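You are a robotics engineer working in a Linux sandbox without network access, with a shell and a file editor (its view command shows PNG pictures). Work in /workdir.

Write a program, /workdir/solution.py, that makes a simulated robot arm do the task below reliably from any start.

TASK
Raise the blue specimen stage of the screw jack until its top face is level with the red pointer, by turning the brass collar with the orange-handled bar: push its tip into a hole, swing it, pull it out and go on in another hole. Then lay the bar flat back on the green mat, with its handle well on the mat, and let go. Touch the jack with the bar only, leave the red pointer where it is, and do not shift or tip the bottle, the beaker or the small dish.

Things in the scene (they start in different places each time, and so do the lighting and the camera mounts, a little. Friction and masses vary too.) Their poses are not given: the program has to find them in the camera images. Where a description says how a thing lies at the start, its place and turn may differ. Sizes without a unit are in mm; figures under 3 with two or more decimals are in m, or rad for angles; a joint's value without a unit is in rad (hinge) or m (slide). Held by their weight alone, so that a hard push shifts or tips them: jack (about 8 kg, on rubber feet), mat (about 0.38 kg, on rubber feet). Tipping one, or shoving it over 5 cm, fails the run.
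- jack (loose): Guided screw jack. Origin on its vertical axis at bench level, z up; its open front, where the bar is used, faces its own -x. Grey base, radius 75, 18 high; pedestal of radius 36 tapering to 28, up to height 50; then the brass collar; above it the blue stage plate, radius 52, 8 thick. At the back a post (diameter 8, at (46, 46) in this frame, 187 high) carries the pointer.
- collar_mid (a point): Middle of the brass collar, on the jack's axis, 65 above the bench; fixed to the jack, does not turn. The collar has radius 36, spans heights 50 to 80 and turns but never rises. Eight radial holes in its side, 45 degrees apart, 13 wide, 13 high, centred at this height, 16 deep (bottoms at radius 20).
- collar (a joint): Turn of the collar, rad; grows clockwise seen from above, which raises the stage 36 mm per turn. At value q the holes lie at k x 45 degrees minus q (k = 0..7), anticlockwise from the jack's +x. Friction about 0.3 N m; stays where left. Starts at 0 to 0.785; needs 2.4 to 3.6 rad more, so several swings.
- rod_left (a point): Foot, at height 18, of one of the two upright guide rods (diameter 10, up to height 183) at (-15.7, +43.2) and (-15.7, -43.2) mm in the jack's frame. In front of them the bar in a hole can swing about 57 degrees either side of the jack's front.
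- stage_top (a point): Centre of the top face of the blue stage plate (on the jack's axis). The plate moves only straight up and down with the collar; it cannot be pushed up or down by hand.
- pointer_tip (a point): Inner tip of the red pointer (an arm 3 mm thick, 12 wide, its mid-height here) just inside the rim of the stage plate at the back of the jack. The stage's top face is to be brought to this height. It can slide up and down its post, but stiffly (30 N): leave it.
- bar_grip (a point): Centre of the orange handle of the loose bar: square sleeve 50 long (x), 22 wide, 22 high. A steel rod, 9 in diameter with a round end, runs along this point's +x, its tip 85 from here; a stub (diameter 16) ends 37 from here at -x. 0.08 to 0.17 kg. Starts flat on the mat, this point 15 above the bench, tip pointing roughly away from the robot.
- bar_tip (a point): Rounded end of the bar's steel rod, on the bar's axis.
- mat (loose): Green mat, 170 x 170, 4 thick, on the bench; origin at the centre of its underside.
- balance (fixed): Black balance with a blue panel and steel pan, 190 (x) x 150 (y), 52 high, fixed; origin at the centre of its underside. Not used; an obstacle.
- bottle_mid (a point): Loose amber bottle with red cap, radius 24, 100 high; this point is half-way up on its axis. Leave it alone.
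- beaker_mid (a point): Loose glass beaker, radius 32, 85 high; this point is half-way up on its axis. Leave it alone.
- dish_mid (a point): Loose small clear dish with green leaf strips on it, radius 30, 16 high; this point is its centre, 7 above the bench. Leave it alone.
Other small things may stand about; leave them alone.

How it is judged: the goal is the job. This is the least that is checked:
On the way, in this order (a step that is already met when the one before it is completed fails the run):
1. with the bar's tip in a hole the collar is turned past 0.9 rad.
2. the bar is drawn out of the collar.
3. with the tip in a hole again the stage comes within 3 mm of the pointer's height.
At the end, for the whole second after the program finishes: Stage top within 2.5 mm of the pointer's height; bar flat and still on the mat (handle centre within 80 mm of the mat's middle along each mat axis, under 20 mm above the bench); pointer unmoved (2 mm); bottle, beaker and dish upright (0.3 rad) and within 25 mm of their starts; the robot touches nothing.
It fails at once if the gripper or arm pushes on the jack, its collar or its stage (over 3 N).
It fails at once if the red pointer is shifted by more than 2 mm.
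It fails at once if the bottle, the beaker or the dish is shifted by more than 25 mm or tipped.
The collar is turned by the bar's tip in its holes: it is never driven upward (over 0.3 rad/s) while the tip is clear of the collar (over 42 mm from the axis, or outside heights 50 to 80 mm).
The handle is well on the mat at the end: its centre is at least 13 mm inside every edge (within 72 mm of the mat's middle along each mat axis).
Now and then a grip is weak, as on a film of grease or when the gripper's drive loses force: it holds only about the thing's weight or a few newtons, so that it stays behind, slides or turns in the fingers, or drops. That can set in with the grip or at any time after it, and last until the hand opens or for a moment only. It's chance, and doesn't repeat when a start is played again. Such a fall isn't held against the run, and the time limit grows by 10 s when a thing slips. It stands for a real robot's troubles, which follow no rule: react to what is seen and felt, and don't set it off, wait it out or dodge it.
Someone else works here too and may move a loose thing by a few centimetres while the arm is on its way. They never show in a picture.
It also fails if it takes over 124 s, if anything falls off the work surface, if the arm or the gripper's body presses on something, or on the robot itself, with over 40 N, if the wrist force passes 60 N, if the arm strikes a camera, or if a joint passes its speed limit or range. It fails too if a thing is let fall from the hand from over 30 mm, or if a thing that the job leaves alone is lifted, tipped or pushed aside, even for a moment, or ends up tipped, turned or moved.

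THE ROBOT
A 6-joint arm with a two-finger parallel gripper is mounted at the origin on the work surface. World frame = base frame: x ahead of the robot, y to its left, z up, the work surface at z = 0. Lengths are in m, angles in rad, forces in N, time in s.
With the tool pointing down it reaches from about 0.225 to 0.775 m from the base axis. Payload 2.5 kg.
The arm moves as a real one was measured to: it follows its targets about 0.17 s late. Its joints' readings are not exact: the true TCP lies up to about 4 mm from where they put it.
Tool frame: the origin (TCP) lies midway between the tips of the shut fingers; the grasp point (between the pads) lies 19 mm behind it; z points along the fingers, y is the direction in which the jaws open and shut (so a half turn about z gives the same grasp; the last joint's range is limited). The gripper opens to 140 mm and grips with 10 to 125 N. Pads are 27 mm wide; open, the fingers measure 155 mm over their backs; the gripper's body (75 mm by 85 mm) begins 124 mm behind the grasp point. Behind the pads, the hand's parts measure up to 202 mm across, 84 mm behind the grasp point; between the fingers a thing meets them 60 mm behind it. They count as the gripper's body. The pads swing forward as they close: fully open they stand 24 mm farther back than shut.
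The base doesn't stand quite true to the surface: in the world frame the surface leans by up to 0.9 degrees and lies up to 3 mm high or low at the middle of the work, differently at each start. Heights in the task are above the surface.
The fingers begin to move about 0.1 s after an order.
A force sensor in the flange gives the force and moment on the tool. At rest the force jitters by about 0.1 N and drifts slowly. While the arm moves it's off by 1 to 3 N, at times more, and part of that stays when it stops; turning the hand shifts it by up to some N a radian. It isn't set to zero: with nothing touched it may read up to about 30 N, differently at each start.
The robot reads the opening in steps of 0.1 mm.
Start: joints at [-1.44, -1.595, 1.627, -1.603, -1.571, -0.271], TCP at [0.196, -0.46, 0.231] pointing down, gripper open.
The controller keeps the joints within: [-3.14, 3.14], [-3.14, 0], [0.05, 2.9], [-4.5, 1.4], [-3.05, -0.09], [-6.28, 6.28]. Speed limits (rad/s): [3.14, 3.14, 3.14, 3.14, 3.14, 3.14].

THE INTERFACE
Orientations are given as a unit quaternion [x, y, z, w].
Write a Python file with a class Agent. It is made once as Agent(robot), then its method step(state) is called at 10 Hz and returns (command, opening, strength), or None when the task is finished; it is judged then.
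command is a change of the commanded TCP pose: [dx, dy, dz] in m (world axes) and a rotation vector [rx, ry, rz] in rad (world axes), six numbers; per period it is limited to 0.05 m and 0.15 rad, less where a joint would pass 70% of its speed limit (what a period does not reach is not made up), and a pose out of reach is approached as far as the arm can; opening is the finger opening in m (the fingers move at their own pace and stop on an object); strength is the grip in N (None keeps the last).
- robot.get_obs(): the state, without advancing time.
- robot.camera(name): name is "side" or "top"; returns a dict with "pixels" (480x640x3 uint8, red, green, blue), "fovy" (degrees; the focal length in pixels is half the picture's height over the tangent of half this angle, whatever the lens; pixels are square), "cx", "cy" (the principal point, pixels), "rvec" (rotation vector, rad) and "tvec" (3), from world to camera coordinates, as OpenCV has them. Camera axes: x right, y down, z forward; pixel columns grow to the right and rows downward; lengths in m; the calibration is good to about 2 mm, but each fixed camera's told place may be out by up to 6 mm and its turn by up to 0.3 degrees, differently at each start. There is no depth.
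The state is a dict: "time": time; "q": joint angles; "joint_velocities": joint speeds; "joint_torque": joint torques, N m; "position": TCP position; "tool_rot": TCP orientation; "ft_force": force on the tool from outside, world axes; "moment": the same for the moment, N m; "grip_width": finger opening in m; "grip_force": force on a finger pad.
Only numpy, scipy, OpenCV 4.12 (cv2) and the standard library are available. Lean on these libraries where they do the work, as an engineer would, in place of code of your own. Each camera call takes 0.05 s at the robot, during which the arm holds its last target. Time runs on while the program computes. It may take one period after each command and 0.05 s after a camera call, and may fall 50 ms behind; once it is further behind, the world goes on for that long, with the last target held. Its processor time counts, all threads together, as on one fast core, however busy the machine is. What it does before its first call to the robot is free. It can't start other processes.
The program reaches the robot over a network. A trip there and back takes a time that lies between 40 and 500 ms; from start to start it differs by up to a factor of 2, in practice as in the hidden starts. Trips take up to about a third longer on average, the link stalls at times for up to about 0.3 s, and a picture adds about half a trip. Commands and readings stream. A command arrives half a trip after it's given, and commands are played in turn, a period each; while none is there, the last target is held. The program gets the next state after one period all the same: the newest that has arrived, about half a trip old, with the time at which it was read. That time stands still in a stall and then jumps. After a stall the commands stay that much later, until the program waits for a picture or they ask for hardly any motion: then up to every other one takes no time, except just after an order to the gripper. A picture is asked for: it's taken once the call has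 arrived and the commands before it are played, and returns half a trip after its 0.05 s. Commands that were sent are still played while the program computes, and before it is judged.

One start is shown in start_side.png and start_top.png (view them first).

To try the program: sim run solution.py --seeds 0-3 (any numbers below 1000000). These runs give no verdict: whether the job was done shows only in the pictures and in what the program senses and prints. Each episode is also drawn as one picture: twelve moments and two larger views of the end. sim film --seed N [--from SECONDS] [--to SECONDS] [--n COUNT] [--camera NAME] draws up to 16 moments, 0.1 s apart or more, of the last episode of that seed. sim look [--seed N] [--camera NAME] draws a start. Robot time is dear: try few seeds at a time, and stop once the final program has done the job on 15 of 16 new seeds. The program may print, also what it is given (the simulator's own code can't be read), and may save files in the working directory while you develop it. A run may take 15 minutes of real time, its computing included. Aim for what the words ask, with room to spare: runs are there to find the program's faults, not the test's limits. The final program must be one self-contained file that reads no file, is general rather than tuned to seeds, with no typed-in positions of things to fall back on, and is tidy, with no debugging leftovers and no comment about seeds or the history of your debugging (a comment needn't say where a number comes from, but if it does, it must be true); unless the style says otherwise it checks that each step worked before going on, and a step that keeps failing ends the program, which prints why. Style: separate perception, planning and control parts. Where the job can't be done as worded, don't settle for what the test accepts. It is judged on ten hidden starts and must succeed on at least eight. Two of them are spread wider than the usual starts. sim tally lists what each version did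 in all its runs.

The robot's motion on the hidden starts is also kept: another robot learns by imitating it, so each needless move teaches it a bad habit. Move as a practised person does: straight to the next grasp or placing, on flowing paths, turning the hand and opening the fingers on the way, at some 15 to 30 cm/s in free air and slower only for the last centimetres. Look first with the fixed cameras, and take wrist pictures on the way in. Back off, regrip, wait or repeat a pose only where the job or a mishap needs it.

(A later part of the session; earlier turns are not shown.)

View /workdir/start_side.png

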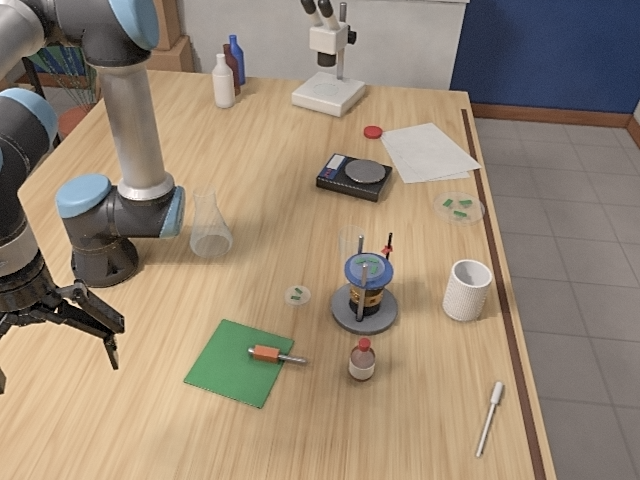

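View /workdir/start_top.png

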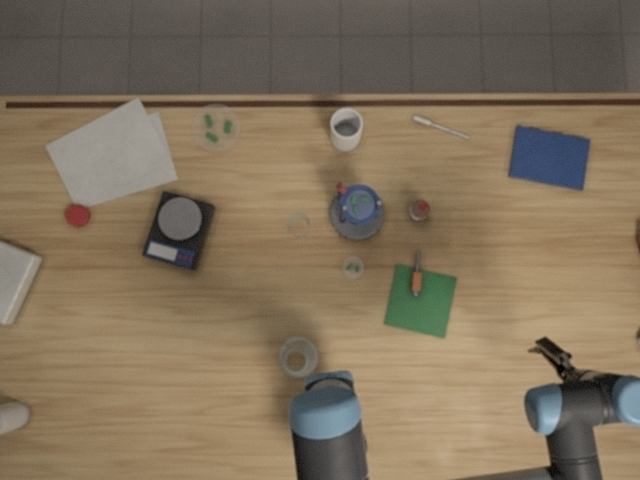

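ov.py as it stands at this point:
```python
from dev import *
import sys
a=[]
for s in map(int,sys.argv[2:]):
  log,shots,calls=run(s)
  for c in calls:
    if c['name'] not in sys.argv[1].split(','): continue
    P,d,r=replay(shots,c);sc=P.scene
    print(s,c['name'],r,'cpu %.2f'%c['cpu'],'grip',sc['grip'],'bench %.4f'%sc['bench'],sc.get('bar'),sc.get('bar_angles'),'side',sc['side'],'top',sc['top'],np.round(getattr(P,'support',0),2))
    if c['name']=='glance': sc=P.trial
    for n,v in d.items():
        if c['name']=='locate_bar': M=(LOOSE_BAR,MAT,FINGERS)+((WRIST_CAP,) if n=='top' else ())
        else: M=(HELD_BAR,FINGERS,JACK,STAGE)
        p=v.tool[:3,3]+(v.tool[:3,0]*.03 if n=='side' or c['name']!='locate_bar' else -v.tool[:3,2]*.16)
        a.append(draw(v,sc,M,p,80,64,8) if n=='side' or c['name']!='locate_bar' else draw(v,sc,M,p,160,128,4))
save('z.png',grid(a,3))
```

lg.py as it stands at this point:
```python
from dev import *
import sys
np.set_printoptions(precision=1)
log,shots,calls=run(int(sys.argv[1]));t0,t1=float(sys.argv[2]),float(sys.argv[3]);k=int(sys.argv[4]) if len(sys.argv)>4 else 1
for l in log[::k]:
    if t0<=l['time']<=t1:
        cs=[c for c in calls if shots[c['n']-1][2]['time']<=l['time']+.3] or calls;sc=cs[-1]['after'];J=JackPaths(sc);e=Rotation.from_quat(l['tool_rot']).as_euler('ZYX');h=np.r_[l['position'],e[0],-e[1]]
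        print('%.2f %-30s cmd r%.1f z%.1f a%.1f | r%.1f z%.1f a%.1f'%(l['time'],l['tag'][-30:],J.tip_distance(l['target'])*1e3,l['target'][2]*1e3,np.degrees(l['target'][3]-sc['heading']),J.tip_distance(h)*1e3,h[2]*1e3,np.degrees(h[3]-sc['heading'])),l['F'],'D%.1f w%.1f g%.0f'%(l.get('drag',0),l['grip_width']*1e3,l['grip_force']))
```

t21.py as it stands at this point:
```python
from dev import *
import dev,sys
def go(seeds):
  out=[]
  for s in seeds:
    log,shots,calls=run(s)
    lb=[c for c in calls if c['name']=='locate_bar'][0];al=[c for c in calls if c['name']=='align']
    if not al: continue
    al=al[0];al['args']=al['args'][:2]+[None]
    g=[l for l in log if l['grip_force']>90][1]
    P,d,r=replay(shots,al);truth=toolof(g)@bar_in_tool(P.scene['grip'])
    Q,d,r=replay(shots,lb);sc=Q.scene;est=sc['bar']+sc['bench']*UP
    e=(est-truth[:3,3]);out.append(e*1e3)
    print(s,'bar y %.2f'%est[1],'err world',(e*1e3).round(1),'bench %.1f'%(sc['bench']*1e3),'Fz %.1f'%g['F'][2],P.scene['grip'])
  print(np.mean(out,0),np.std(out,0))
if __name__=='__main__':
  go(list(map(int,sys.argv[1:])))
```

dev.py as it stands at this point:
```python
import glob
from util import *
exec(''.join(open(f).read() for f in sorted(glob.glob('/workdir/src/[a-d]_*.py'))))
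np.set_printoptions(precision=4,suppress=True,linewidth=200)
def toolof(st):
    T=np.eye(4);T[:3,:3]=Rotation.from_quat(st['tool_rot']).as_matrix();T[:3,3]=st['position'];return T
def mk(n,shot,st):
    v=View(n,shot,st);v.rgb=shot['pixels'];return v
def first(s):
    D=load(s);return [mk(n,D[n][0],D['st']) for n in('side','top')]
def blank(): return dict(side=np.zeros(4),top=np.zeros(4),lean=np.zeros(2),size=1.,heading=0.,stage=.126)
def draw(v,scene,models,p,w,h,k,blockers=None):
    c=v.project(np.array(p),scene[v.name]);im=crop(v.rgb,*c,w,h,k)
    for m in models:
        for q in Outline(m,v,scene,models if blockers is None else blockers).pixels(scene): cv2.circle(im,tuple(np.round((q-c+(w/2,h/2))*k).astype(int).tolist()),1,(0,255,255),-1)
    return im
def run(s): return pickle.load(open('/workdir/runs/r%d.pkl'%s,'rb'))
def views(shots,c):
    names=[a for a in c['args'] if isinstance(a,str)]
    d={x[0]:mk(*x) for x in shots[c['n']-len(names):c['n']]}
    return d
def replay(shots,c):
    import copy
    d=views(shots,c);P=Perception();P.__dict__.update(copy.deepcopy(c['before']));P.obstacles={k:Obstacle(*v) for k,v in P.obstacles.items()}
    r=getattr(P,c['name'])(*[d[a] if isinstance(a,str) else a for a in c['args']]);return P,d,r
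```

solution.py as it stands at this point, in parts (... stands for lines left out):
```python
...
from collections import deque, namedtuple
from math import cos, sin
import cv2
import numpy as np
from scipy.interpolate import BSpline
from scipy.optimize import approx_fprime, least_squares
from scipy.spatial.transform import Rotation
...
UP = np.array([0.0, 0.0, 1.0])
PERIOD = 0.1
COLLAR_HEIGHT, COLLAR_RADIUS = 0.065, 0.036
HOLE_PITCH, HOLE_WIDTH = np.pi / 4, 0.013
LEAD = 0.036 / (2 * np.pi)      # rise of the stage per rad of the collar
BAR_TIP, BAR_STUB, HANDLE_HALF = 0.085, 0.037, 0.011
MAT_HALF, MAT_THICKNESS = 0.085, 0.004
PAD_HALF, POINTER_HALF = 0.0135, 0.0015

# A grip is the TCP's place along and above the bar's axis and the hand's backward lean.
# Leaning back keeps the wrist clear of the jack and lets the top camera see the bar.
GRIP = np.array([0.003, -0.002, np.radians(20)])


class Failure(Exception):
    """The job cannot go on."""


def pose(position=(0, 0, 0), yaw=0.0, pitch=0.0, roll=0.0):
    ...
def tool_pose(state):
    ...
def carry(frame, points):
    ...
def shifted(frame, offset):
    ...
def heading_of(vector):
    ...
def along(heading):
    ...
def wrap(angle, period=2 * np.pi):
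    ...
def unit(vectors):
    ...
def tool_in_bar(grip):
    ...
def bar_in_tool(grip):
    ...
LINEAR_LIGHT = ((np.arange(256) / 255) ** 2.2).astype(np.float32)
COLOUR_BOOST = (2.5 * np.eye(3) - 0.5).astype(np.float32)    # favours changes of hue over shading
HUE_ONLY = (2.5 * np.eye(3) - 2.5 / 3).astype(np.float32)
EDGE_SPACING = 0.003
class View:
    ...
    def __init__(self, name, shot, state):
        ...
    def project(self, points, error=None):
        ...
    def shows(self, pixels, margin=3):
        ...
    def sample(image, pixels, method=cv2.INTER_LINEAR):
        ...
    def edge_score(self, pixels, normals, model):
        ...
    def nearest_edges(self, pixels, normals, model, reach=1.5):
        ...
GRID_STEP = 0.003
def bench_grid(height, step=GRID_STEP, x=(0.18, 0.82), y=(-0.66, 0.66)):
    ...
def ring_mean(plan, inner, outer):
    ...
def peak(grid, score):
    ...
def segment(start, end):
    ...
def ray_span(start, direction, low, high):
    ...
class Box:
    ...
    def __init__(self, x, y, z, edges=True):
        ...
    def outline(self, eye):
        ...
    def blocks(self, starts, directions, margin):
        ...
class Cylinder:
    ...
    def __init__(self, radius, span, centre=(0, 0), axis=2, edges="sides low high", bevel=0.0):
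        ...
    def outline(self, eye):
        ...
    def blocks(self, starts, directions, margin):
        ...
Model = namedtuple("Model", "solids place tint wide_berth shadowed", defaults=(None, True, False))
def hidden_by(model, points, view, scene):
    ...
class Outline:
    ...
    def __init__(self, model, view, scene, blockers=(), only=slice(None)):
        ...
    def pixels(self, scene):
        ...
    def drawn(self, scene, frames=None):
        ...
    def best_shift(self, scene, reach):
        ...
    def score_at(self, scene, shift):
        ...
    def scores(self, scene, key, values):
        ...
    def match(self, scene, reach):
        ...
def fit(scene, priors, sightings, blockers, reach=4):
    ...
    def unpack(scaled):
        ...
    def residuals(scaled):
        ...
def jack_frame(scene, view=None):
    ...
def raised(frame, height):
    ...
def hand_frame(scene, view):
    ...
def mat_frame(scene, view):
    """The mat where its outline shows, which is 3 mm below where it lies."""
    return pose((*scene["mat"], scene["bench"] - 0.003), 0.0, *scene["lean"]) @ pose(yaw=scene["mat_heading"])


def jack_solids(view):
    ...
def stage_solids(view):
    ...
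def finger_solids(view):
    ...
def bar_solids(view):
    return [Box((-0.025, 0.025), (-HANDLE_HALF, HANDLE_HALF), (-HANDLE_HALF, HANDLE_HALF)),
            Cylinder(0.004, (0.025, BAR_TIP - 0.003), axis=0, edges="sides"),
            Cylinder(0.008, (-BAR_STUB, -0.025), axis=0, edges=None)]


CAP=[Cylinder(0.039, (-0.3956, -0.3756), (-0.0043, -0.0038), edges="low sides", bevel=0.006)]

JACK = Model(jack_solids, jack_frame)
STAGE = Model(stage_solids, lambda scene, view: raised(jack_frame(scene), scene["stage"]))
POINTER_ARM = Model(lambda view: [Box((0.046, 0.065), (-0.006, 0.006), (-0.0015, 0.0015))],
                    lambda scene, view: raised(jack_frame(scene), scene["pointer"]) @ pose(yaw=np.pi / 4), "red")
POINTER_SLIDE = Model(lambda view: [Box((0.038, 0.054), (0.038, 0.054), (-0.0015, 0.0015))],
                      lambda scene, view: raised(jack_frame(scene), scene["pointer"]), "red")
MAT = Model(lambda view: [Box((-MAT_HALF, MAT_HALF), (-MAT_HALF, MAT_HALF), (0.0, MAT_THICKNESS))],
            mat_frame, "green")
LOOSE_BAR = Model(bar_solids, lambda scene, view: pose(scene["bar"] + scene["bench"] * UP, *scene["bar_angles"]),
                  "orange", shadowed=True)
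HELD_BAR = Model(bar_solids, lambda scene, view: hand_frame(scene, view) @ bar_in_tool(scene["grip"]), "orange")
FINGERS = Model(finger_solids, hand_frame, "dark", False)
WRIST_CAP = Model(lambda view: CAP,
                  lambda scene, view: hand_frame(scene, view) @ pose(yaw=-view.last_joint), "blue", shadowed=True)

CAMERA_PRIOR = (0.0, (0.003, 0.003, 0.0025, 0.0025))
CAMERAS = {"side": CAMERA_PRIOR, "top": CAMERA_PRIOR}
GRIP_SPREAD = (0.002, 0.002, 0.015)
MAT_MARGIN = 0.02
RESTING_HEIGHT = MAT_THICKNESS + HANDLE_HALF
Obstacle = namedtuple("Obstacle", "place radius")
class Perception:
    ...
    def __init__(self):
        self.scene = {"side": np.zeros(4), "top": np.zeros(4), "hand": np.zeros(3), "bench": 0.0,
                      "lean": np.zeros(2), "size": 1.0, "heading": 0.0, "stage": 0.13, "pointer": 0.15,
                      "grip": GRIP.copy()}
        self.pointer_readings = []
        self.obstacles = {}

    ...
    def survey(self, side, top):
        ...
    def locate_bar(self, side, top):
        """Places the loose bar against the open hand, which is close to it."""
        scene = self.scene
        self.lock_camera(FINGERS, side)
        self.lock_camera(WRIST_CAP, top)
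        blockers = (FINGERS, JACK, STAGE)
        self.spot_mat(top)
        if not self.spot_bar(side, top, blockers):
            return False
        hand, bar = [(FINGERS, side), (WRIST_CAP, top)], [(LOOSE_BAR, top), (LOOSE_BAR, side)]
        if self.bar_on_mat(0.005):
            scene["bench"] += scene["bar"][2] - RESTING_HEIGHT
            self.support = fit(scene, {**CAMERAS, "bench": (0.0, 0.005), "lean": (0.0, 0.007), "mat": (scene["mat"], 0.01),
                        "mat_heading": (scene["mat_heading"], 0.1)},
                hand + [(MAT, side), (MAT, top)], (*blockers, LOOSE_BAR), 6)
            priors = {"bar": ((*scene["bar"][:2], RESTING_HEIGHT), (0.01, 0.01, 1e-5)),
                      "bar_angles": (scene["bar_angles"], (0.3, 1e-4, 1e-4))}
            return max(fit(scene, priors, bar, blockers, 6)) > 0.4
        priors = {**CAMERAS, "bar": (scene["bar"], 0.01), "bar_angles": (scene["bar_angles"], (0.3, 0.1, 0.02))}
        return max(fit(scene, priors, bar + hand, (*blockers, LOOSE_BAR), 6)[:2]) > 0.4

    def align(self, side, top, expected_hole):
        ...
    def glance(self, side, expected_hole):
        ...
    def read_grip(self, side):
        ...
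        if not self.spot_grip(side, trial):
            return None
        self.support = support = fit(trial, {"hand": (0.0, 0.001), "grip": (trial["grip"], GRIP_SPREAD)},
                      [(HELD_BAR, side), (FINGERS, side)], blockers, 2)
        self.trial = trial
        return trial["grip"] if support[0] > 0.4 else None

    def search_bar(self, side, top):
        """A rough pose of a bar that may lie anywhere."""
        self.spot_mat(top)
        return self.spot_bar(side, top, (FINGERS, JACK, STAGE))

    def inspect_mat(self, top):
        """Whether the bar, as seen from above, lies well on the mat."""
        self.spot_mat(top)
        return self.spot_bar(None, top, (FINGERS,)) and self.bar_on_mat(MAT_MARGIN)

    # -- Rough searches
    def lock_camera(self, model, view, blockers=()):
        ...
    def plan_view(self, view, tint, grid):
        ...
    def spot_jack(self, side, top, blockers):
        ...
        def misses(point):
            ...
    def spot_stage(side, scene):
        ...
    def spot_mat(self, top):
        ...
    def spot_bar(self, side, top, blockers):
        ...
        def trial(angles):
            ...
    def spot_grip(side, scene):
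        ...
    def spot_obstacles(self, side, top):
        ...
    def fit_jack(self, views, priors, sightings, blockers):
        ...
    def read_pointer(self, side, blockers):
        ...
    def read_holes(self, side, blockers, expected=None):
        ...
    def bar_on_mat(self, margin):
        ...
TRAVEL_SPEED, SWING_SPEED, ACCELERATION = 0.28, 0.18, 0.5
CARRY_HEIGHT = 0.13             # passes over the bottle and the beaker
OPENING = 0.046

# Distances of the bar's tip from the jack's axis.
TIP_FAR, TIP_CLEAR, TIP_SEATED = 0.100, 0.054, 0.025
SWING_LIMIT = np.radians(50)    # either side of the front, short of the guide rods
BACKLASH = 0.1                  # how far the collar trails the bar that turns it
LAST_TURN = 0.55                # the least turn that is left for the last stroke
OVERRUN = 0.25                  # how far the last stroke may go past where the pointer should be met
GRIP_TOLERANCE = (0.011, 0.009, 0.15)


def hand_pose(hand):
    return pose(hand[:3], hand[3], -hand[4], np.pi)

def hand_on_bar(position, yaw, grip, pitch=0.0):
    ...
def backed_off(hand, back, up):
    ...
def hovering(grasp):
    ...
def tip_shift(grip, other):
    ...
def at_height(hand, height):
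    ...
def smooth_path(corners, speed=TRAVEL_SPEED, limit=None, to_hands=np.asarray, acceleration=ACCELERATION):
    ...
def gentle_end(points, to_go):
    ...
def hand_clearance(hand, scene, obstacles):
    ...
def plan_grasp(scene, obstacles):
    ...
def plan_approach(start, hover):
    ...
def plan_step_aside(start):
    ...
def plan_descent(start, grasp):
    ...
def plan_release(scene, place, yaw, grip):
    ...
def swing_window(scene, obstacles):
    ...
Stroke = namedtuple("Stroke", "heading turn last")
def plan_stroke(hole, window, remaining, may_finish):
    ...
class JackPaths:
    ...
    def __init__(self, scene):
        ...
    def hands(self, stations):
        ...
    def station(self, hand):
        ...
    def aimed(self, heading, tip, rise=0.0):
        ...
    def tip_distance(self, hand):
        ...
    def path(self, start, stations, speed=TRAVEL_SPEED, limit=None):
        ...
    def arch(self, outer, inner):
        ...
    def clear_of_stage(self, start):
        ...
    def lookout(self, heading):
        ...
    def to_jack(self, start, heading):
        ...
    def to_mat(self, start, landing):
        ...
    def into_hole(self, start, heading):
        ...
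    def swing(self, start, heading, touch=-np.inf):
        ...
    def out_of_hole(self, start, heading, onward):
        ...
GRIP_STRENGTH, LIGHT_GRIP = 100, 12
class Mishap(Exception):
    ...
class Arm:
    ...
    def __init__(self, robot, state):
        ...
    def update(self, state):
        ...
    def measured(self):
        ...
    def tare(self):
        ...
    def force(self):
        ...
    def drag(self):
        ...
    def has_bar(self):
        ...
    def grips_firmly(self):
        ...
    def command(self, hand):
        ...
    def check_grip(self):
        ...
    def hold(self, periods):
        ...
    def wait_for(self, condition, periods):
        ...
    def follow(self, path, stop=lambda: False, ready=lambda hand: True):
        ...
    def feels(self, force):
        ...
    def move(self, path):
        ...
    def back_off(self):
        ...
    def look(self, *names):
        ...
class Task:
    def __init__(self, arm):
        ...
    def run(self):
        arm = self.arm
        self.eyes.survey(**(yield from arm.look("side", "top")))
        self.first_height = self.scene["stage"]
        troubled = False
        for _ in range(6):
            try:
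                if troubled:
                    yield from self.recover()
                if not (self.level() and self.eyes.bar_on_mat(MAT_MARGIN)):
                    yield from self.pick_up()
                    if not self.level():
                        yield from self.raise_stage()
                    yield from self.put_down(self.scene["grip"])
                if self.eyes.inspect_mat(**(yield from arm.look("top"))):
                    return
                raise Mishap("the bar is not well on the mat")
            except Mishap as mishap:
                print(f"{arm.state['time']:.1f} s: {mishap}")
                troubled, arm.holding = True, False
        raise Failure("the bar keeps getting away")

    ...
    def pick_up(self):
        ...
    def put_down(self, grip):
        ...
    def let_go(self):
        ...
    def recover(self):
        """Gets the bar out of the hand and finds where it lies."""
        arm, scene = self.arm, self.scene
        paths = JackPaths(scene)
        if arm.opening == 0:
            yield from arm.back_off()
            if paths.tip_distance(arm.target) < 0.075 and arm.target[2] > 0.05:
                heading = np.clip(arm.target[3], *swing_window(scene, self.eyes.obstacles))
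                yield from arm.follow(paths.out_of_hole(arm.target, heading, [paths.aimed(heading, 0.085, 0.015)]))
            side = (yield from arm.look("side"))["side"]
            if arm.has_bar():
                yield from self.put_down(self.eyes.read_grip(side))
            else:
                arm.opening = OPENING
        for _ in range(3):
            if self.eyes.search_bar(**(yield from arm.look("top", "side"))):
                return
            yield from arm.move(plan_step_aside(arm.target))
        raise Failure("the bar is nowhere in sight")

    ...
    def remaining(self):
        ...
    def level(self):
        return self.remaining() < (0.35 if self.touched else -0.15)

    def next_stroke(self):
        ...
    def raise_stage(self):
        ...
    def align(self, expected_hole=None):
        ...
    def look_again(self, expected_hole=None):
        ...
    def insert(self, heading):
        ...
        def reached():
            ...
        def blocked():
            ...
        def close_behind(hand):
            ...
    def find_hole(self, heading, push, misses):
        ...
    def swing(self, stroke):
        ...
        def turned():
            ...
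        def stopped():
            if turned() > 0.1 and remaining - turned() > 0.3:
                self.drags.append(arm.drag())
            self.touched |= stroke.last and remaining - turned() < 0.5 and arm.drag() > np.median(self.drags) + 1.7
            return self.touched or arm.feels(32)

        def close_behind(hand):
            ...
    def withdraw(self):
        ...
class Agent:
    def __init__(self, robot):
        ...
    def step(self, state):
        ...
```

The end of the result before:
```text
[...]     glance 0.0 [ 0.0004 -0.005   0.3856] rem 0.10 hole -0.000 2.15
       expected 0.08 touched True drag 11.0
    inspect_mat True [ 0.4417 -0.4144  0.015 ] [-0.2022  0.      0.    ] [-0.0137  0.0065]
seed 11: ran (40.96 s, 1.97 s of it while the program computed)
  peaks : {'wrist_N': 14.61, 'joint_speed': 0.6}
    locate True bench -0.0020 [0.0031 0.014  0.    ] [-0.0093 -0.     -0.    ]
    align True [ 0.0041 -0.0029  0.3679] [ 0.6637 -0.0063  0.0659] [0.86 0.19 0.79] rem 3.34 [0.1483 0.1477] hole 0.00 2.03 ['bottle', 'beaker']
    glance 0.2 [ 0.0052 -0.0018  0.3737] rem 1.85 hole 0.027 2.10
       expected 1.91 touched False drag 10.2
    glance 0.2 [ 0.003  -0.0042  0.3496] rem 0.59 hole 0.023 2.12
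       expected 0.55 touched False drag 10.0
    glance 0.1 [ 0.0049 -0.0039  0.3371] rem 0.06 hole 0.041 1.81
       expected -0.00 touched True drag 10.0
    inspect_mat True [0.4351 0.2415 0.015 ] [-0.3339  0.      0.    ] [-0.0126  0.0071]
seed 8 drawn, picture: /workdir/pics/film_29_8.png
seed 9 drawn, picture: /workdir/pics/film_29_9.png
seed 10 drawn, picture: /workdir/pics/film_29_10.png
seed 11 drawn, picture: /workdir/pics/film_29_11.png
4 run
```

```bash
cd /workdir && python3 ov.py locate_bar,align 8 9;  python3 lg.py 9 10 36 2 | grep -E "insert|swing"
```

View /workdir/z.png

```text
8 locate_bar True cpu 0.27 grip [ 0.003  -0.002   0.3491] bench 0.0062 [ 0.5321 -0.354   0.015 ] [-2.6217  0.      0.    ] side [-0.0017  0.0068 -0.0029  0.0037] top [0.0041 0.0032 0.0011 0.0005] [0.75 0.47 0.66 0.82]
8 locate_bar True cpu 0.66 grip [ 0.003  -0.002   0.3491] bench 0.0061 [ 0.5308 -0.3538  0.015 ] [0.5512 0.     0.    ] side [-0.0002  0.0067 -0.0035  0.003 ] top [ 0.0098  0.0061 -0.0018 -0.0022] [0.65 0.29 0.74 0.3 ]
8 locate_bar True cpu 0.19 grip [ 0.003  -0.002   0.3491] bench 0.0093 [ 0.5253 -0.3539  0.015 ] [0.524 0.    0.   ] side [-0.0022  0.0076 -0.0016  0.0032] top [ 0.0056  0.0028 -0.0021  0.0003] [0.88 0.35 0.61 0.89]
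8 align True cpu 0.44 grip [-0.0008  0.0059  0.3915] bench 0.0093 [ 0.5253 -0.3539  0.015 ] [0.524 0.    0.   ] side [-0.0009  0.0043 -0.0019  0.0035] top [ 0.0018  0.0008  0.0032 -0.0007] [0.96 0.82 0.82]
9 locate_bar True cpu 0.20 grip [ 0.003  -0.002   0.3491] bench 0.0020 [ 0.4236 -0.4442  0.015 ] [-0.1561 -0.      0.    ] side [-0.0032  0.0015 -0.0006 -0.0008] top [-0.0022 -0.0001  0.0011 -0.0036] [0.76 0.47 0.39 0.96]
9 align True cpu 0.81 grip [ 0.0033 -0.0061  0.3686] bench 0.0020 [ 0.4236 -0.4442  0.015 ] [-0.1561 -0.      0.    ] side [-0.0024  0.0007 -0.0025  0.0012] top [-0.0005 -0.0019 -0.0007 -0.0029] [0.83 0.78 0.82]
10.51 raise_stage/insert/follow      cmd r93.8 z87.6 a11.7 | r100.8 z93.3 a11.6 [-0.3  0.2  0. ] D-0.0 w16.6 g99
10.72 raise_stage/insert/follow      cmd r72.8 z71.1 a12.0 | r100.8 z93.3 a11.6 [-0.4  0.1  0. ] D-0.0 w16.6 g99
10.92 raise_stage/insert/follow      cmd r54.7 z60.9 a12.2 | r97.2 z90.4 a11.7 [-0.5  0.1  0.5] D0.0 w16.6 g99
11.12 raise_stage/insert/follow      cmd r43.7 z60.9 a12.2 | r82.3 z78.6 a11.9 [-0.8  1.   1.2] D-0.0 w16.6 g99
11.32 raise_stage/insert/follow      cmd r38.7 z60.9 a12.2 | r62.1 z64.6 a12.1 [ 0.7 -0.2 -0.6] D-0.0 w16.6 g99
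11.52 raise_stage/insert/follow      cmd r36.5 z60.9 a12.2 | r49.6 z61.1 a12.2 [-0.2 -0.7 -0.3] D-0.0 w16.6 g99
11.71 raise_stage/insert/follow      cmd r34.8 z60.9 a12.2 | r41.8 z60.8 a12.2 [-0.7  0.4 -0.7] D-0.1 w16.6 g99
11.93 raise_stage/insert/follow      cmd r33.1 z60.9 a12.2 | r37.8 z60.7 a12.2 [-1.  -0.4 -0.6] D-0.1 w16.6 g99
12.10 raise_stage/insert/follow      cmd r31.4 z60.9 a12.2 | r36.0 z60.7 a12.2 [-0.6 -0.2  0. ] D-0.1 w16.6 g99
12.32 raise_stage/insert/follow      cmd r29.4 z60.9 a12.2 | r34.1 z60.7 a12.2 [ 0.   0.5 -0.2] D-0.1 w16.6 g99
12.51 raise_stage/insert/follow      cmd r28.0 z60.9 a12.2 | r33.0 z60.7 a12.2 [-0.5 -0.2  0.1] D-0.1 w16.6 g99
12.72 raise_stage/insert/follow      cmd r26.4 z60.9 a12.2 | r31.3 z60.7 a12.2 [-0.8  0.1  0.3] D-0.0 w16.6 g99
12.91 raise_stage/swing/follow       cmd r25.0 z60.9 a11.6 | r29.3 z60.7 a12.2 [-0.8 -0.3  0.4] D-0.1 w16.6 g99
13.12 raise_stage/swing/follow       cmd r25.0 z60.9 a6.6 | r27.6 z60.7 a12.2 [-0.8 -0.4  0.2] D-0.0 w16.6 g99
13.32 raise_stage/swing/follow       cmd r25.0 z60.9 a-2.4 | r25.5 z60.7 a11.9 [-0.8 -0.8 -0.2] D-0.1 w16.6 g99
13.53 raise_stage/swing/follow       cmd r25.0 z60.9 a-11.8 | r25.0 z60.7 a8.6 [ 0.3 -0.6 -0.1] D0.0 w16.6 g99
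13.71 raise_stage/swing/follow       cmd r25.0 z60.9 a-21.3 | r25.0 z60.7 a1.8 [-1.1 -9.6 -1.3] D7.6 w16.6 g99
13.91 raise_stage/swing/follow       cmd r25.0 z60.9 a-30.7 | r25.0 z60.7 a-7.3 [ -2.1 -11.4   0.2] D9.8 w16.6 g99
14.12 raise_stage/swing/follow       cmd r25.0 z60.9 a-40.1 | r24.9 z60.6 a-16.7 [ -1.9 -10.    0.5] D9.8 w16.6 g100
14.30 raise_stage/swing/follow       cmd r25.0 z60.9 a-47.5 | r25.0 z60.3 a-25.3 [ -1.5 -11.   -0.7] D9.8 w16.6 g99
14.51 raise_stage/swing/follow       cmd r25.0 z60.9 a-50.0 | r25.0 z60.1 a-35.1 [ -0.5 -10.5  -0.8] D9.7 w16.6 g99
18.05 raise_stage/insert/follow      cmd r49.5 z60.9 a47.8 | r52.0 z60.7 a45.7 [-0.3  0.4  0.3] D-0.1 w16.6 g99
18.24 raise_stage/insert/follow      cmd r44.7 z60.9 a50.2 | r52.0 z60.7 a45.7 [-0.1  0.2 -0.1] D-0.1 w16.6 g99
18.45 raise_stage/insert/follow      cmd r39.1 z60.9 a50.3 | r51.1 z60.8 a46.5 [-0.9  0.4 -0.7] D-0.1 w16.6 g99
18.66 raise_stage/insert/follow      cmd r36.7 z60.9 a50.3 | r47.3 z60.8 a49.0 [-0.7 -0.  -1.3] D0.1 w16.6 g99
18.87 raise_stage/insert/follow      cmd r35.0 z60.9 a50.3 | r41.6 z60.7 a50.2 [-0.1 -0.  -0.4] D0.0 w16.6 g99
19.06 raise_stage/insert/follow      cmd r33.2 z60.9 a50.3 | r38.1 z60.7 a50.3 [-1.2 -0.9 -0.5] D-0.1 w16.6 g99
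19.27 raise_stage/insert/follow      cmd r31.4 z60.9 a50.3 | r35.9 z60.7 a50.3 [-0.2 -0.9 -1.2] D-0.2 w16.6 g99
19.46 raise_stage/insert/follow      cmd r29.5 z60.9 a50.3 | r34.2 z60.7 a50.3 [-0.1 -0.1 -1.2] D-0.0 w16.6 g99
19.66 raise_stage/insert/follow      cmd r28.1 z60.9 a50.3 | r32.4 z60.7 a50.3 [-0.6 -0.6 -0.5] D-0.1 w16.6 g99
19.85 raise_stage/insert/follow      cmd r26.4 z60.9 a50.3 | r30.7 z60.7 a50.3 [-0.9 -0.4 -0.8] D-0.1 w16.6 g99
20.04 raise_stage/swing/follow       cmd r25.0 z60.9 a49.7 | r28.7 z60.7 a50.3 [-0.  -0.2 -0.9] D-0.0 w16.6 g99
20.26 raise_stage/swing/follow       cmd r25.0 z60.9 a44.3 | r26.9 z60.7 a50.3 [-0.8 -0.2 -1.4] D-0.0 w16.6 g99
20.47 raise_stage/swing/follow       cmd r25.0 z60.9 a34.9 | r25.4 z60.7 a50.1 [-0.7 -0.7 -0.5] D0.0 w16.6 g99
20.67 raise_stage/swing/follow       cmd r25.0 z60.9 a25.1 | r25.0 z60.7 a46.9 [-0.1 -2.  -0.1] D0.1 w16.6 g99
20.86 raise_stage/swing/follow       cmd r25.0 z60.9 a15.4 | r25.1 z61.2 a39.7 [  0.2 -11.   -2.1] D9.6 w16.6 g99
21.05 raise_stage/swing/follow       cmd r25.0 z60.9 a5.7 | r25.2 z61.4 a30.7 [ -2.1 -11.6  -0.6] D9.7 w16.6 g99
21.26 raise_stage/swing/follow       cmd r25.0 z60.9 a-4.0 | r25.3 z61.4 a23.9 [ -1.3 -11.9  -1.2] D9.5 w16.6 g99
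21.47 raise_stage/swing/follow       cmd r25.0 z60.9 a-13.8 | r25.1 z61.3 a14.8 [ -1.7 -10.3  -0.5] D9.7 w16.6 g99
21.64 raise_stage/swing/follow       cmd r25.0 z60.9 a-21.7 | r24.9 z61.1 a6.4 [ -1.3 -10.9  -1.4] D9.6 w16.6 g99
21.86 raise_stage/swing/follow       cmd r25.0 z60.9 a-24.4 | r24.9 z60.8 a-4.1 [ -0.7 -11.7  -0.5] D9.5 w16.6 g99
24.07 raise_stage/insert/follow      cmd r51.4 z60.9 a27.0 | r55.8 z60.8 a20.7 [0. 0. 0.] D0.0 w16.6 g99
24.79 raise_stage/insert/follow      cmd r47.5 z60.9 a29.9 | r52.1 z60.7 a26.4 [-0.1  0.3  0.6] D-0.1 w16.6 g99
25.00 raise_stage/insert/follow      cmd r41.5 z60.9 a31.1 | r51.7 z60.7 a26.7 [-0.7  1.2 -0.2] D-0.2 w16.6 g99
25.19 raise_stage/insert/follow      cmd r37.7 z60.9 a31.1 | r49.0 z60.8 a28.8 [0.2 1.1 0.9] D0.0 w16.6 g99
25.38 raise_stage/insert/follow      cmd r35.9 z60.9 a31.1 | r44.3 z60.8 a30.6 [-0.7  0.9  0.4] D-0.0 w16.6 g99
25.60 raise_stage/insert/follow      cmd r34.1 z60.9 a31.1 | r39.2 z60.7 a31.1 [-1.4  0.4  0.1] D-0.1 w16.6 g99
25.79 raise_stage/insert/follow      cmd r32.3 z60.9 a31.1 | r36.7 z60.7 a31.1 [-1.3 -0.2 -0. ] D-0.2 w16.6 g99
26.00 raise_stage/insert/follow      cmd r30.6 z60.9 a31.1 | r35.0 z60.7 a31.1 [-1.   0.4  0.2] D-0.2 w16.6 g99
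26.18 raise_stage/insert/follow      cmd r28.1 z60.9 a31.1 | r33.4 z60.7 a31.1 [-0.7  0.2  0.3] D-0.1 w16.6 g99
26.38 raise_stage/insert/follow      cmd r26.4 z60.9 a31.1 | r31.6 z60.7 a31.1 [-1.1  0.7  0.2] D0.0 w16.6 g99
26.59 raise_stage/insert/follow      cmd r25.0 z60.9 a31.1 | r29.5 z60.7 a31.1 [-0.6  0.3 -0.2] D-0.0 w16.6 g99
26.79 raise_stage/swing/follow       cmd r25.0 z60.9 a28.5 | r27.8 z60.7 a31.1 [-1.4  0.5 -0.1] D-0.1 w16.6 g99
26.99 raise_stage/swing/follow       cmd r25.0 z60.9 a20.8 | r26.2 z60.7 a31.1 [-1.2  0.8  0.4] D-0.1 w16.6 g99
27.20 raise_stage/swing/follow       cmd r25.0 z60.9 a13.3 | r25.2 z60.7 a29.8 [-0.7 -0.6 -0.2] D0.0 w16.6 g99
27.39 raise_stage/swing/follow       cmd r25.0 z60.9 a7.7 | r25.0 z60.8 a24.8 [-0.9 -5.2  0.2] D3.8 w16.6 g99
27.60 raise_stage/swing/follow       cmd r25.0 z60.9 a3.4 | r25.2 z61.2 a16.9 [ -1.3 -11.1  -0.8] D9.5 w16.6 g99
27.77 raise_stage/swing/follow       cmd r25.0 z60.9 a0.2 | r25.3 z61.2 a11.4 [ -1.3 -10.7  -0.6] D9.3 w16.6 g99
28.00 raise_stage/swing/follow       cmd r25.0 z60.9 a-2.2 | r25.3 z61.1 a5.5 [ -2.3 -10.6  -0.3] D9.2 w16.6 g99
28.20 raise_stage/swing/follow       cmd r25.0 z60.9 a-4.0 | r25.4 z61.1 a1.8 [ -1.1 -10.5  -0.4] D9.1 w16.6 g99
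28.40 raise_stage/swing/follow       cmd r25.0 z60.9 a-5.5 | r25.4 z61.0 a-1.1 [ -1.3 -10.3  -0.2] D9.1 w16.6 g99
28.59 raise_stage/swing/follow       cmd r25.0 z60.9 a-7.0 | r25.4 z61.0 a-3.1 [ -1.1 -10.3  -0.7] D9.1 w16.6 g99
28.80 raise_stage/swing/follow       cmd r25.0 z60.9 a-8.4 | r25.4 z61.0 a-4.8 [ -1.3 -10.1   0.5] D9.1 w16.6 g99
28.99 raise_stage/swing/follow       cmd r25.0 z60.9 a-9.9 | r25.3 z61.0 a-6.3 [ -0.9 -10.7  -0.8] D9.0 w16.6 g99
29.19 raise_stage/swing/follow       cmd r25.0 z60.9 a-11.3 | r25.3 z61.0 a-7.7 [ -0.8 -10.4   0.1] D9.0 w16.6 g99
29.38 raise_stage/swing/follow       cmd r25.0 z60.9 a-12.8 | r25.3 z60.9 a-9.1 [ -0.3 -10.7   0.5] D9.0 w16.6 g99
29.57 raise_stage/swing/follow       cmd r25.0 z60.9 a-14.2 | r25.3 z60.9 a-10.5 [ -0.9 -11.5   0.2] D8.9 w16.6 g99
29.79 raise_stage/swing/follow       cmd r25.0 z60.9 a-15.7 | r25.3 z60.9 a-12.1 [ -1.  -10.4   0.2] D9.0 w16.6 g99
29.99 raise_stage/swing/follow       cmd r25.0 z60.9 a-17.2 | r25.3 z60.8 a-13.5 [ -0.7 -10.2   0.3] D9.0 w16.6 g99
30.16 raise_stage/swing/follow       cmd r25.0 z60.9 a-18.6 | r25.3 z60.8 a-14.8 [ -1.2 -10.3  -0. ] D9.0 w16.6 g99
30.40 raise_stage/swing/follow       cmd r25.0 z60.9 a-20.1 | r25.3 z60.8 a-16.5 [ -0.6 -11.   -0.2] D8.9 w16.6 g99
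30.59 raise_stage/swing/follow       cmd r25.0 z60.9 a-21.5 | r25.3 z60.8 a-17.9 [ -0.4 -11.2  -0.1] D9.0 w16.6 g99
30.78 raise_stage/swing/follow       cmd r25.0 z60.9 a-23.0 | r25.3 z60.7 a-19.3 [ -0.8 -10.4   0.4] D9.0 w16.6 g99
30.99 raise_stage/swing/follow       cmd r25.0 z60.9 a-24.4 | r25.3 z60.7 a-20.8 [-0.4 -9.7 -0.6] D9.0 w16.6 g99
31.19 raise_stage/swing/follow       cmd r25.0 z60.9 a-25.7 | r25.3 z60.7 a-22.3 [ -1.6 -11.6   0.3] D10.0 w16.6 g99
31.39 raise_stage/swing/wait_for     cmd r25.0 z60.9 a-25.7 | r25.3 z60.7 a-23.8 [ -1.7 -13.4   0.4] D11.0 w16.6 g99
```

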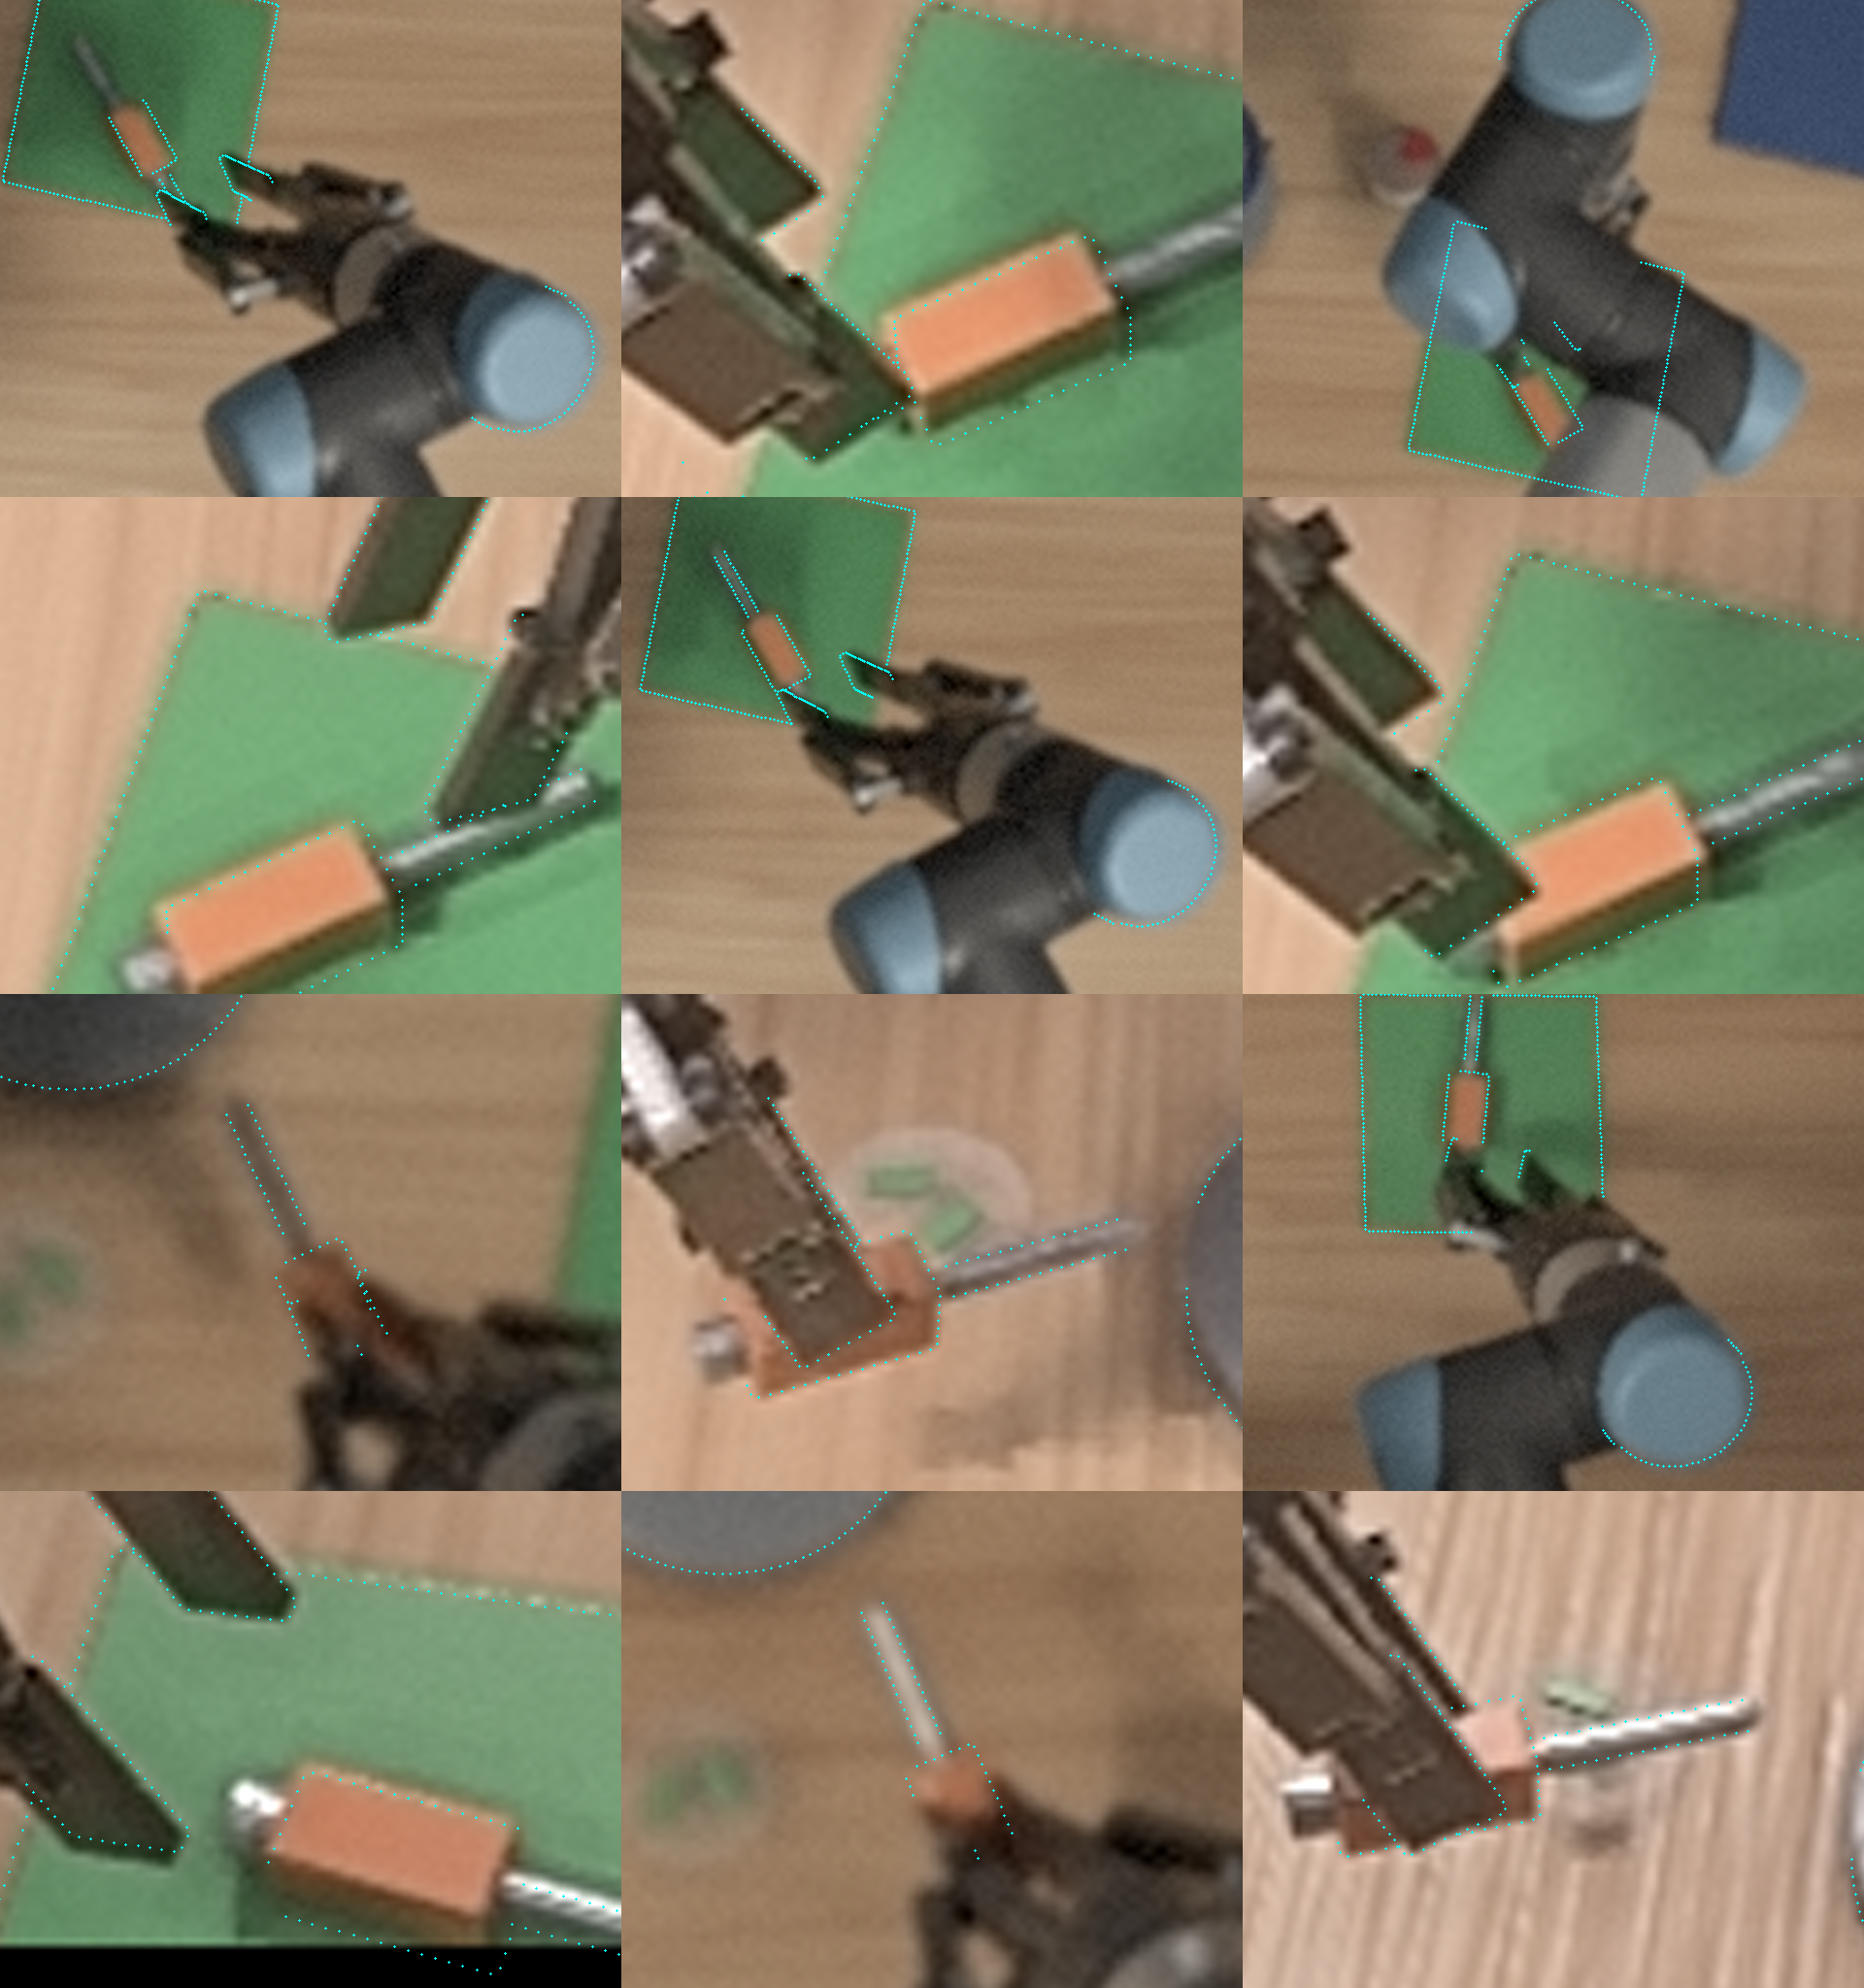

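```bash
cd /workdir && cat > t22.py <<'E'
from dev import *
import dev,sys,copy,os
def cases(seeds):
  D=[]
  for s in seeds:
    log,shots,calls=run(s)
    lbs=[c for c in calls if c['name']=='locate_bar'];al=[c for c in calls if c['name']=='align']
    if not al: continue
    al=al[0];al['args']=al['args'][:2]+[None]
    g=[l for l in log if l['grip_force']>90][1]
    P,d,r=replay(shots,al);truth=(toolof(g)@bar_in_tool(P.scene['grip']))[:3,3]
    lb=[c for c in lbs if c['n']<al['n']][-1]
    Q,d,r=replay(shots,lb);D.append((s,truth,Q.scene,d,lb['before']['scene'],P.scene))
  return D
if __name__=='__main__':
  D=cases(list(map(int,sys.argv[1:])))
  def matf(scene,view):
    F=pose((*scene["mat"], scene["bench"]), 0.0, *scene["lean"]) @ pose(yaw=scene["mat_heading"]);F[:3,:2]*=scene['ms'+view.name];return F
  M=MAT._replace(place=matf)
  print('y    ',np.round([t[1][1] for t in D],2));print('truth',np.round([t[1][2]*1e3-15 for t in D],1))
  for name,hand,ms,bp in [('cap','c',1e-5,.005),('cap ms','c',.015,.005),('fing','f',1e-5,.005),('fing ms','f',.015,.005),('both ms','cf',.015,.005),('none','',1e-5,.003),('none ms','',.015,.003),('cap ms tight','c',.015,.001)]:
    E=[]
    for s,truth,sc,d,bf,_ in D:
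        sc=dict(sc,msside=1.,mstop=1.);sc['bench']-=.003;side,top=d['side'],d['top']
        H=[(FINGERS,side)]+[(WRIST_CAP,top)]*('c' in hand)+[(FINGERS,top)]*('f' in hand)
        fit(sc,{**CAMERAS,"bench":(0.,bp),"lean":(0.,.007),"mat":(sc['mat'],.01),"mat_heading":(sc['mat_heading'],.1),'msside':(1.,ms),'mstop':(1.,ms)},H+[(M,side),(M,top)],(FINGERS,JACK,STAGE,LOOSE_BAR),4)
        E.append((sc['bench']+.015-truth[2])*1e3)
    print('%-14s'%name,np.round(E,1),'mean %.1f sd %.1f'%(np.mean(E),np.std(E)))
E
python3 t22.py 1 2 3 4 5 6 7 8 9 10 11
```

```text
y     [-0.26  0.2  -0.31  0.27  0.28 -0.23 -0.33 -0.35 -0.44 -0.4   0.18]
truth [ 3.5  4.2 -5.9  4.4  5.4  4.6 -0.3  2.   6.8  6.  -0.4]
cap            [ 2.7 -6.6  0.2 -4.1 -3.7 -2.1 -3.7  3.8 -7.9 -6.4 -3.9] mean -2.9 sd 3.6
cap ms         [ 3.1 -7.7  0.7 -3.8 -5.3 -1.9 -0.5  0.4 -4.8 -7.7 -5.9] mean -3.0 sd 3.5
fing           [ 0.6  2.1  0.1 -1.9 -0.9 -2.3 -5.2  0.9 -8.7 -6.9  0.5] mean -2.0 sd 3.4
fing ms        [-0.1  4.3  0.8 -1.4 -2.5 -1.4 -3.4 -2.2 -5.4 -8.1 -0.7] mean -1.8 sd 3.1
both ms        [ 1.3 -4.3  0.3 -3.3 -4.4 -1.5 -2.8 -2.5 -5.  -7.4 -3.7] mean -3.0 sd 2.3
none           [ -2.3  -2.1   1.   -2.5  -0.   -5.   -6.4   6.7 -11.9  -4.8   2.6] mean -2.2 sd 4.7
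none ms        [-4.4 -3.5  6.1 -2.8 -3.6 -2.6  0.2  0.1 -6.7 -6.3  0.3] mean -2.1 sd 3.5
cap ms tight   [-1.5 -5.8  3.7 -4.3 -5.3 -3.3 -0.  -1.2 -6.2 -6.4 -2.1] mean -3.0 sd 3.0
```

```bash
cd /workdir && python3 - <<'E'
def sub(f,a,b):
    t=open(f).read(); assert t.count(a)==1,(f,a,t.count(a)); open(f,'w').write(t.replace(a,b))
A,C,D,E_,F=['src/%s.py'%n for n in('a_head','c_models','d_plan','e_control','f_task')]
sub(A,"[0.003, -0.002,","[0.003, -0.001,")
sub(C,'''    """The mat where its outline shows, which is 3 mm below where it lies."""
    return pose((*scene["mat"], scene["bench"] - 0.003), 0.0, *scene["lean"]) @ pose(yaw=scene["mat_heading"])
''','''    """The mat as its outline shows: 3 mm below where it lies, and of a slightly different size to each camera."""
    frame = pose((*scene["mat"], scene["bench"] - 0.003), 0.0, *scene["lean"]) @ pose(yaw=scene["mat_heading"])
    frame[:3, :2] *= scene["mat_size"][int(view.name == "top")]
    return frame
''')
sub(C,'"size": 1.0, "heading"','"size": 1.0, "mat_size": np.ones(2), "heading"')
sub(C,'hand, bar = [(FINGERS, side), (WRIST_CAP, top)]','hand, bar = [(FINGERS, side), (FINGERS, top), (WRIST_CAP, top)]')
sub(C,'''"mat_heading": (scene["mat_heading"], 0.1)},''','''"mat_heading": (scene["mat_heading"], 0.1), "mat_size": (1.0, 0.015)},''')
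sub(D,"OVERRUN = 0.25 ","OVERRUN = 0.35 ")
sub(F,"else -0.15)","else -0.25)")
sub(F,"np.median(self.drags) + 1.7","np.median(self.drags) + 1.5")
sub('dev.py',"P=Perception();P.__dict__.update(copy.deepcopy(c['before']));","P=Perception();s0=P.scene;P.__dict__.update(copy.deepcopy(c['before']));P.scene={**s0,**P.scene};")
E
cat > t23.py <<'E'
from dev import *
import sys
def ridge(view,scene,blockers):
    x=np.arange(.042,.08,.003)
    F=LOOSE_BAR.place(scene,view);pts=carry(F,np.c_[x,0*x,0*x])
    hid=np.any([h for m in blockers for h in hidden_by(m,pts,view,scene)]+[0*x>0],axis=0)
    px=view.project(pts,scene[view.name]);seen=~hid&view.shows(px,6)
    if seen.sum()<4: return np.nan
    n=unit(px[-1]-px[0])[::-1]*(1,-1);w=.0045*view.focal/np.linalg.norm(view.eye-pts[0])
    best=0
    for o in np.arange(-3,3.1,.75):
        l,c,r=(view.sample(view.colours,px[seen]+(o+k*(w+1.5))*n) for k in(-1,0,1))
        best=max(best,np.linalg.norm(np.median(c-l,axis=0))+np.linalg.norm(np.median(c-r,axis=0))-np.linalg.norm(np.median(l-r,axis=0)))
    return best
def rep(tag,sc,vs,bl):
    a=sc['bar_angles'].copy();a[0]=wrap(a[0],np.pi)
    print(tag,*['%s %.2f/%.2f'%(v.name,ridge(v,{**sc,'bar_angles':a},bl),ridge(v,{**sc,'bar_angles':a+(np.pi,0,0)},bl)) for v in vs])
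for s in range(16):
    vs=first(s);P=Perception();P.survey(*vs);rep('s%d'%s,P.scene,vs,(JACK,STAGE))
for s in range(1,12):
    log,shots,calls=run(s)
    for c in calls:
        if c['name'] in('locate_bar','inspect_mat','search_bar'):
            P,d,r=replay(shots,c);rep('%d %s'%(s,c['name']),P.scene,d.values(),(FINGERS,JACK,STAGE))
E
python3 t23.py; python3 t21.py 1 2 3 4 5 6 7 9 10 11
```

```text
s0 side 1.22/0.03 top 1.09/0.02
s1 side 1.76/0.02 top 1.20/0.01
s2 side 1.44/0.03 top 2.15/0.04
s3 side 1.96/0.04 top 1.77/0.01
s4 side 1.49/0.01 top 0.71/0.02
s5 side 1.21/0.01 top 1.88/0.02
s6 side 1.76/0.03 top 0.33/0.01
s7 side 2.53/0.01 top 0.63/0.07
s8 side 1.67/0.00 top 0.63/0.00
s9 side nan/0.01 top 0.84/0.02
s10 side 1.67/0.02 top 0.99/0.10
s11 side 0.73/0.05 top 0.36/0.02
s12 side 1.28/0.03 top 0.97/0.08
s13 side 1.73/0.03 top 1.51/0.02
s14 side 1.97/0.03 top 1.52/0.04
s15 side 3.34/nan top 1.17/0.03
1 locate_bar top 1.09/nan side 1.76/0.05
1 inspect_mat top 0.45/nan
2 locate_bar top 2.30/nan side 1.51/0.01
3 locate_bar top 1.65/nan side 1.34/0.22
4 locate_bar top 0.94/nan side 1.66/0.13
5 locate_bar top 1.90/nan side 1.27/0.02
5 inspect_mat top 0.88/0.08
6 locate_bar top 0.45/nan side 1.78/nan
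6 inspect_mat top 0.87/nan
7 locate_bar top 0.58/nan side 1.60/0.08
7 inspect_mat top 1.40/nan
8 locate_bar top 0.99/nan side 1.52/nan
8 search_bar top 0.94/nan side 1.40/nan
8 locate_bar top nan/0.01 side 1.91/0.00
8 search_bar top nan/0.01 side 2.16/0.00
8 locate_bar top 0.93/nan side 1.64/0.02
8 inspect_mat top 0.65/nan
9 locate_bar top 0.85/nan side nan/nan
9 inspect_mat top 0.83/nan
10 locate_bar top 1.03/nan side 1.70/nan
10 inspect_mat top 0.91/nan
11 locate_bar top 0.32/nan side 0.51/0.04
11 inspect_mat top 1.33/0.16
1 bar y -0.26 err world [-6.3  0.6  3.6] bench 7.0 Fz 26.6 [ 0.0087 -0.0083  0.42  ]
2 bar y 0.21 err world [-2.   4.9 -1.3] bench 2.8 Fz 10.3 [ 0.0029 -0.0014  0.3665]
3 bar y -0.31 err world [-1.   1.8  3.3] bench -2.5 Fz 8.9 [0.0052 0.0057 0.3644]
4 bar y 0.27 err world [ 1.8  2.  -0.2] bench 4.2 Fz 7.5 [ 0.0007 -0.0029  0.3776]
5 bar y 0.27 err world [-6.8 -9.  -1.4] bench 4.0 Fz 9.7 [-0.0043 -0.0054  0.4096]
6 bar y -0.23 err world [2.6 1.  1.3] bench 6.0 Fz 6.8 [ 0.0059 -0.0035  0.3901]
7 bar y -0.33 err world [-0.4 -1.2  0.2] bench -0.1 Fz 9.6 [ 0.0027 -0.0053  0.3575]
9 bar y -0.45 err world [ 0.3 -1.5 -2. ] bench 4.8 Fz 7.1 [ 0.0033 -0.0061  0.3686]
10 bar y -0.40 err world [-3.3  0.4 -5. ] bench 1.0 Fz 8.3 [ 0.0006 -0.0054  0.384 ]
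11 bar y 0.18 err world [ 0.7 -1.3 -0.8] bench -1.2 Fz 6.7 [ 0.0041 -0.0029  0.3679]
[-1.4441 -0.2277 -0.2223] [3.0332 3.457  2.4201]
```

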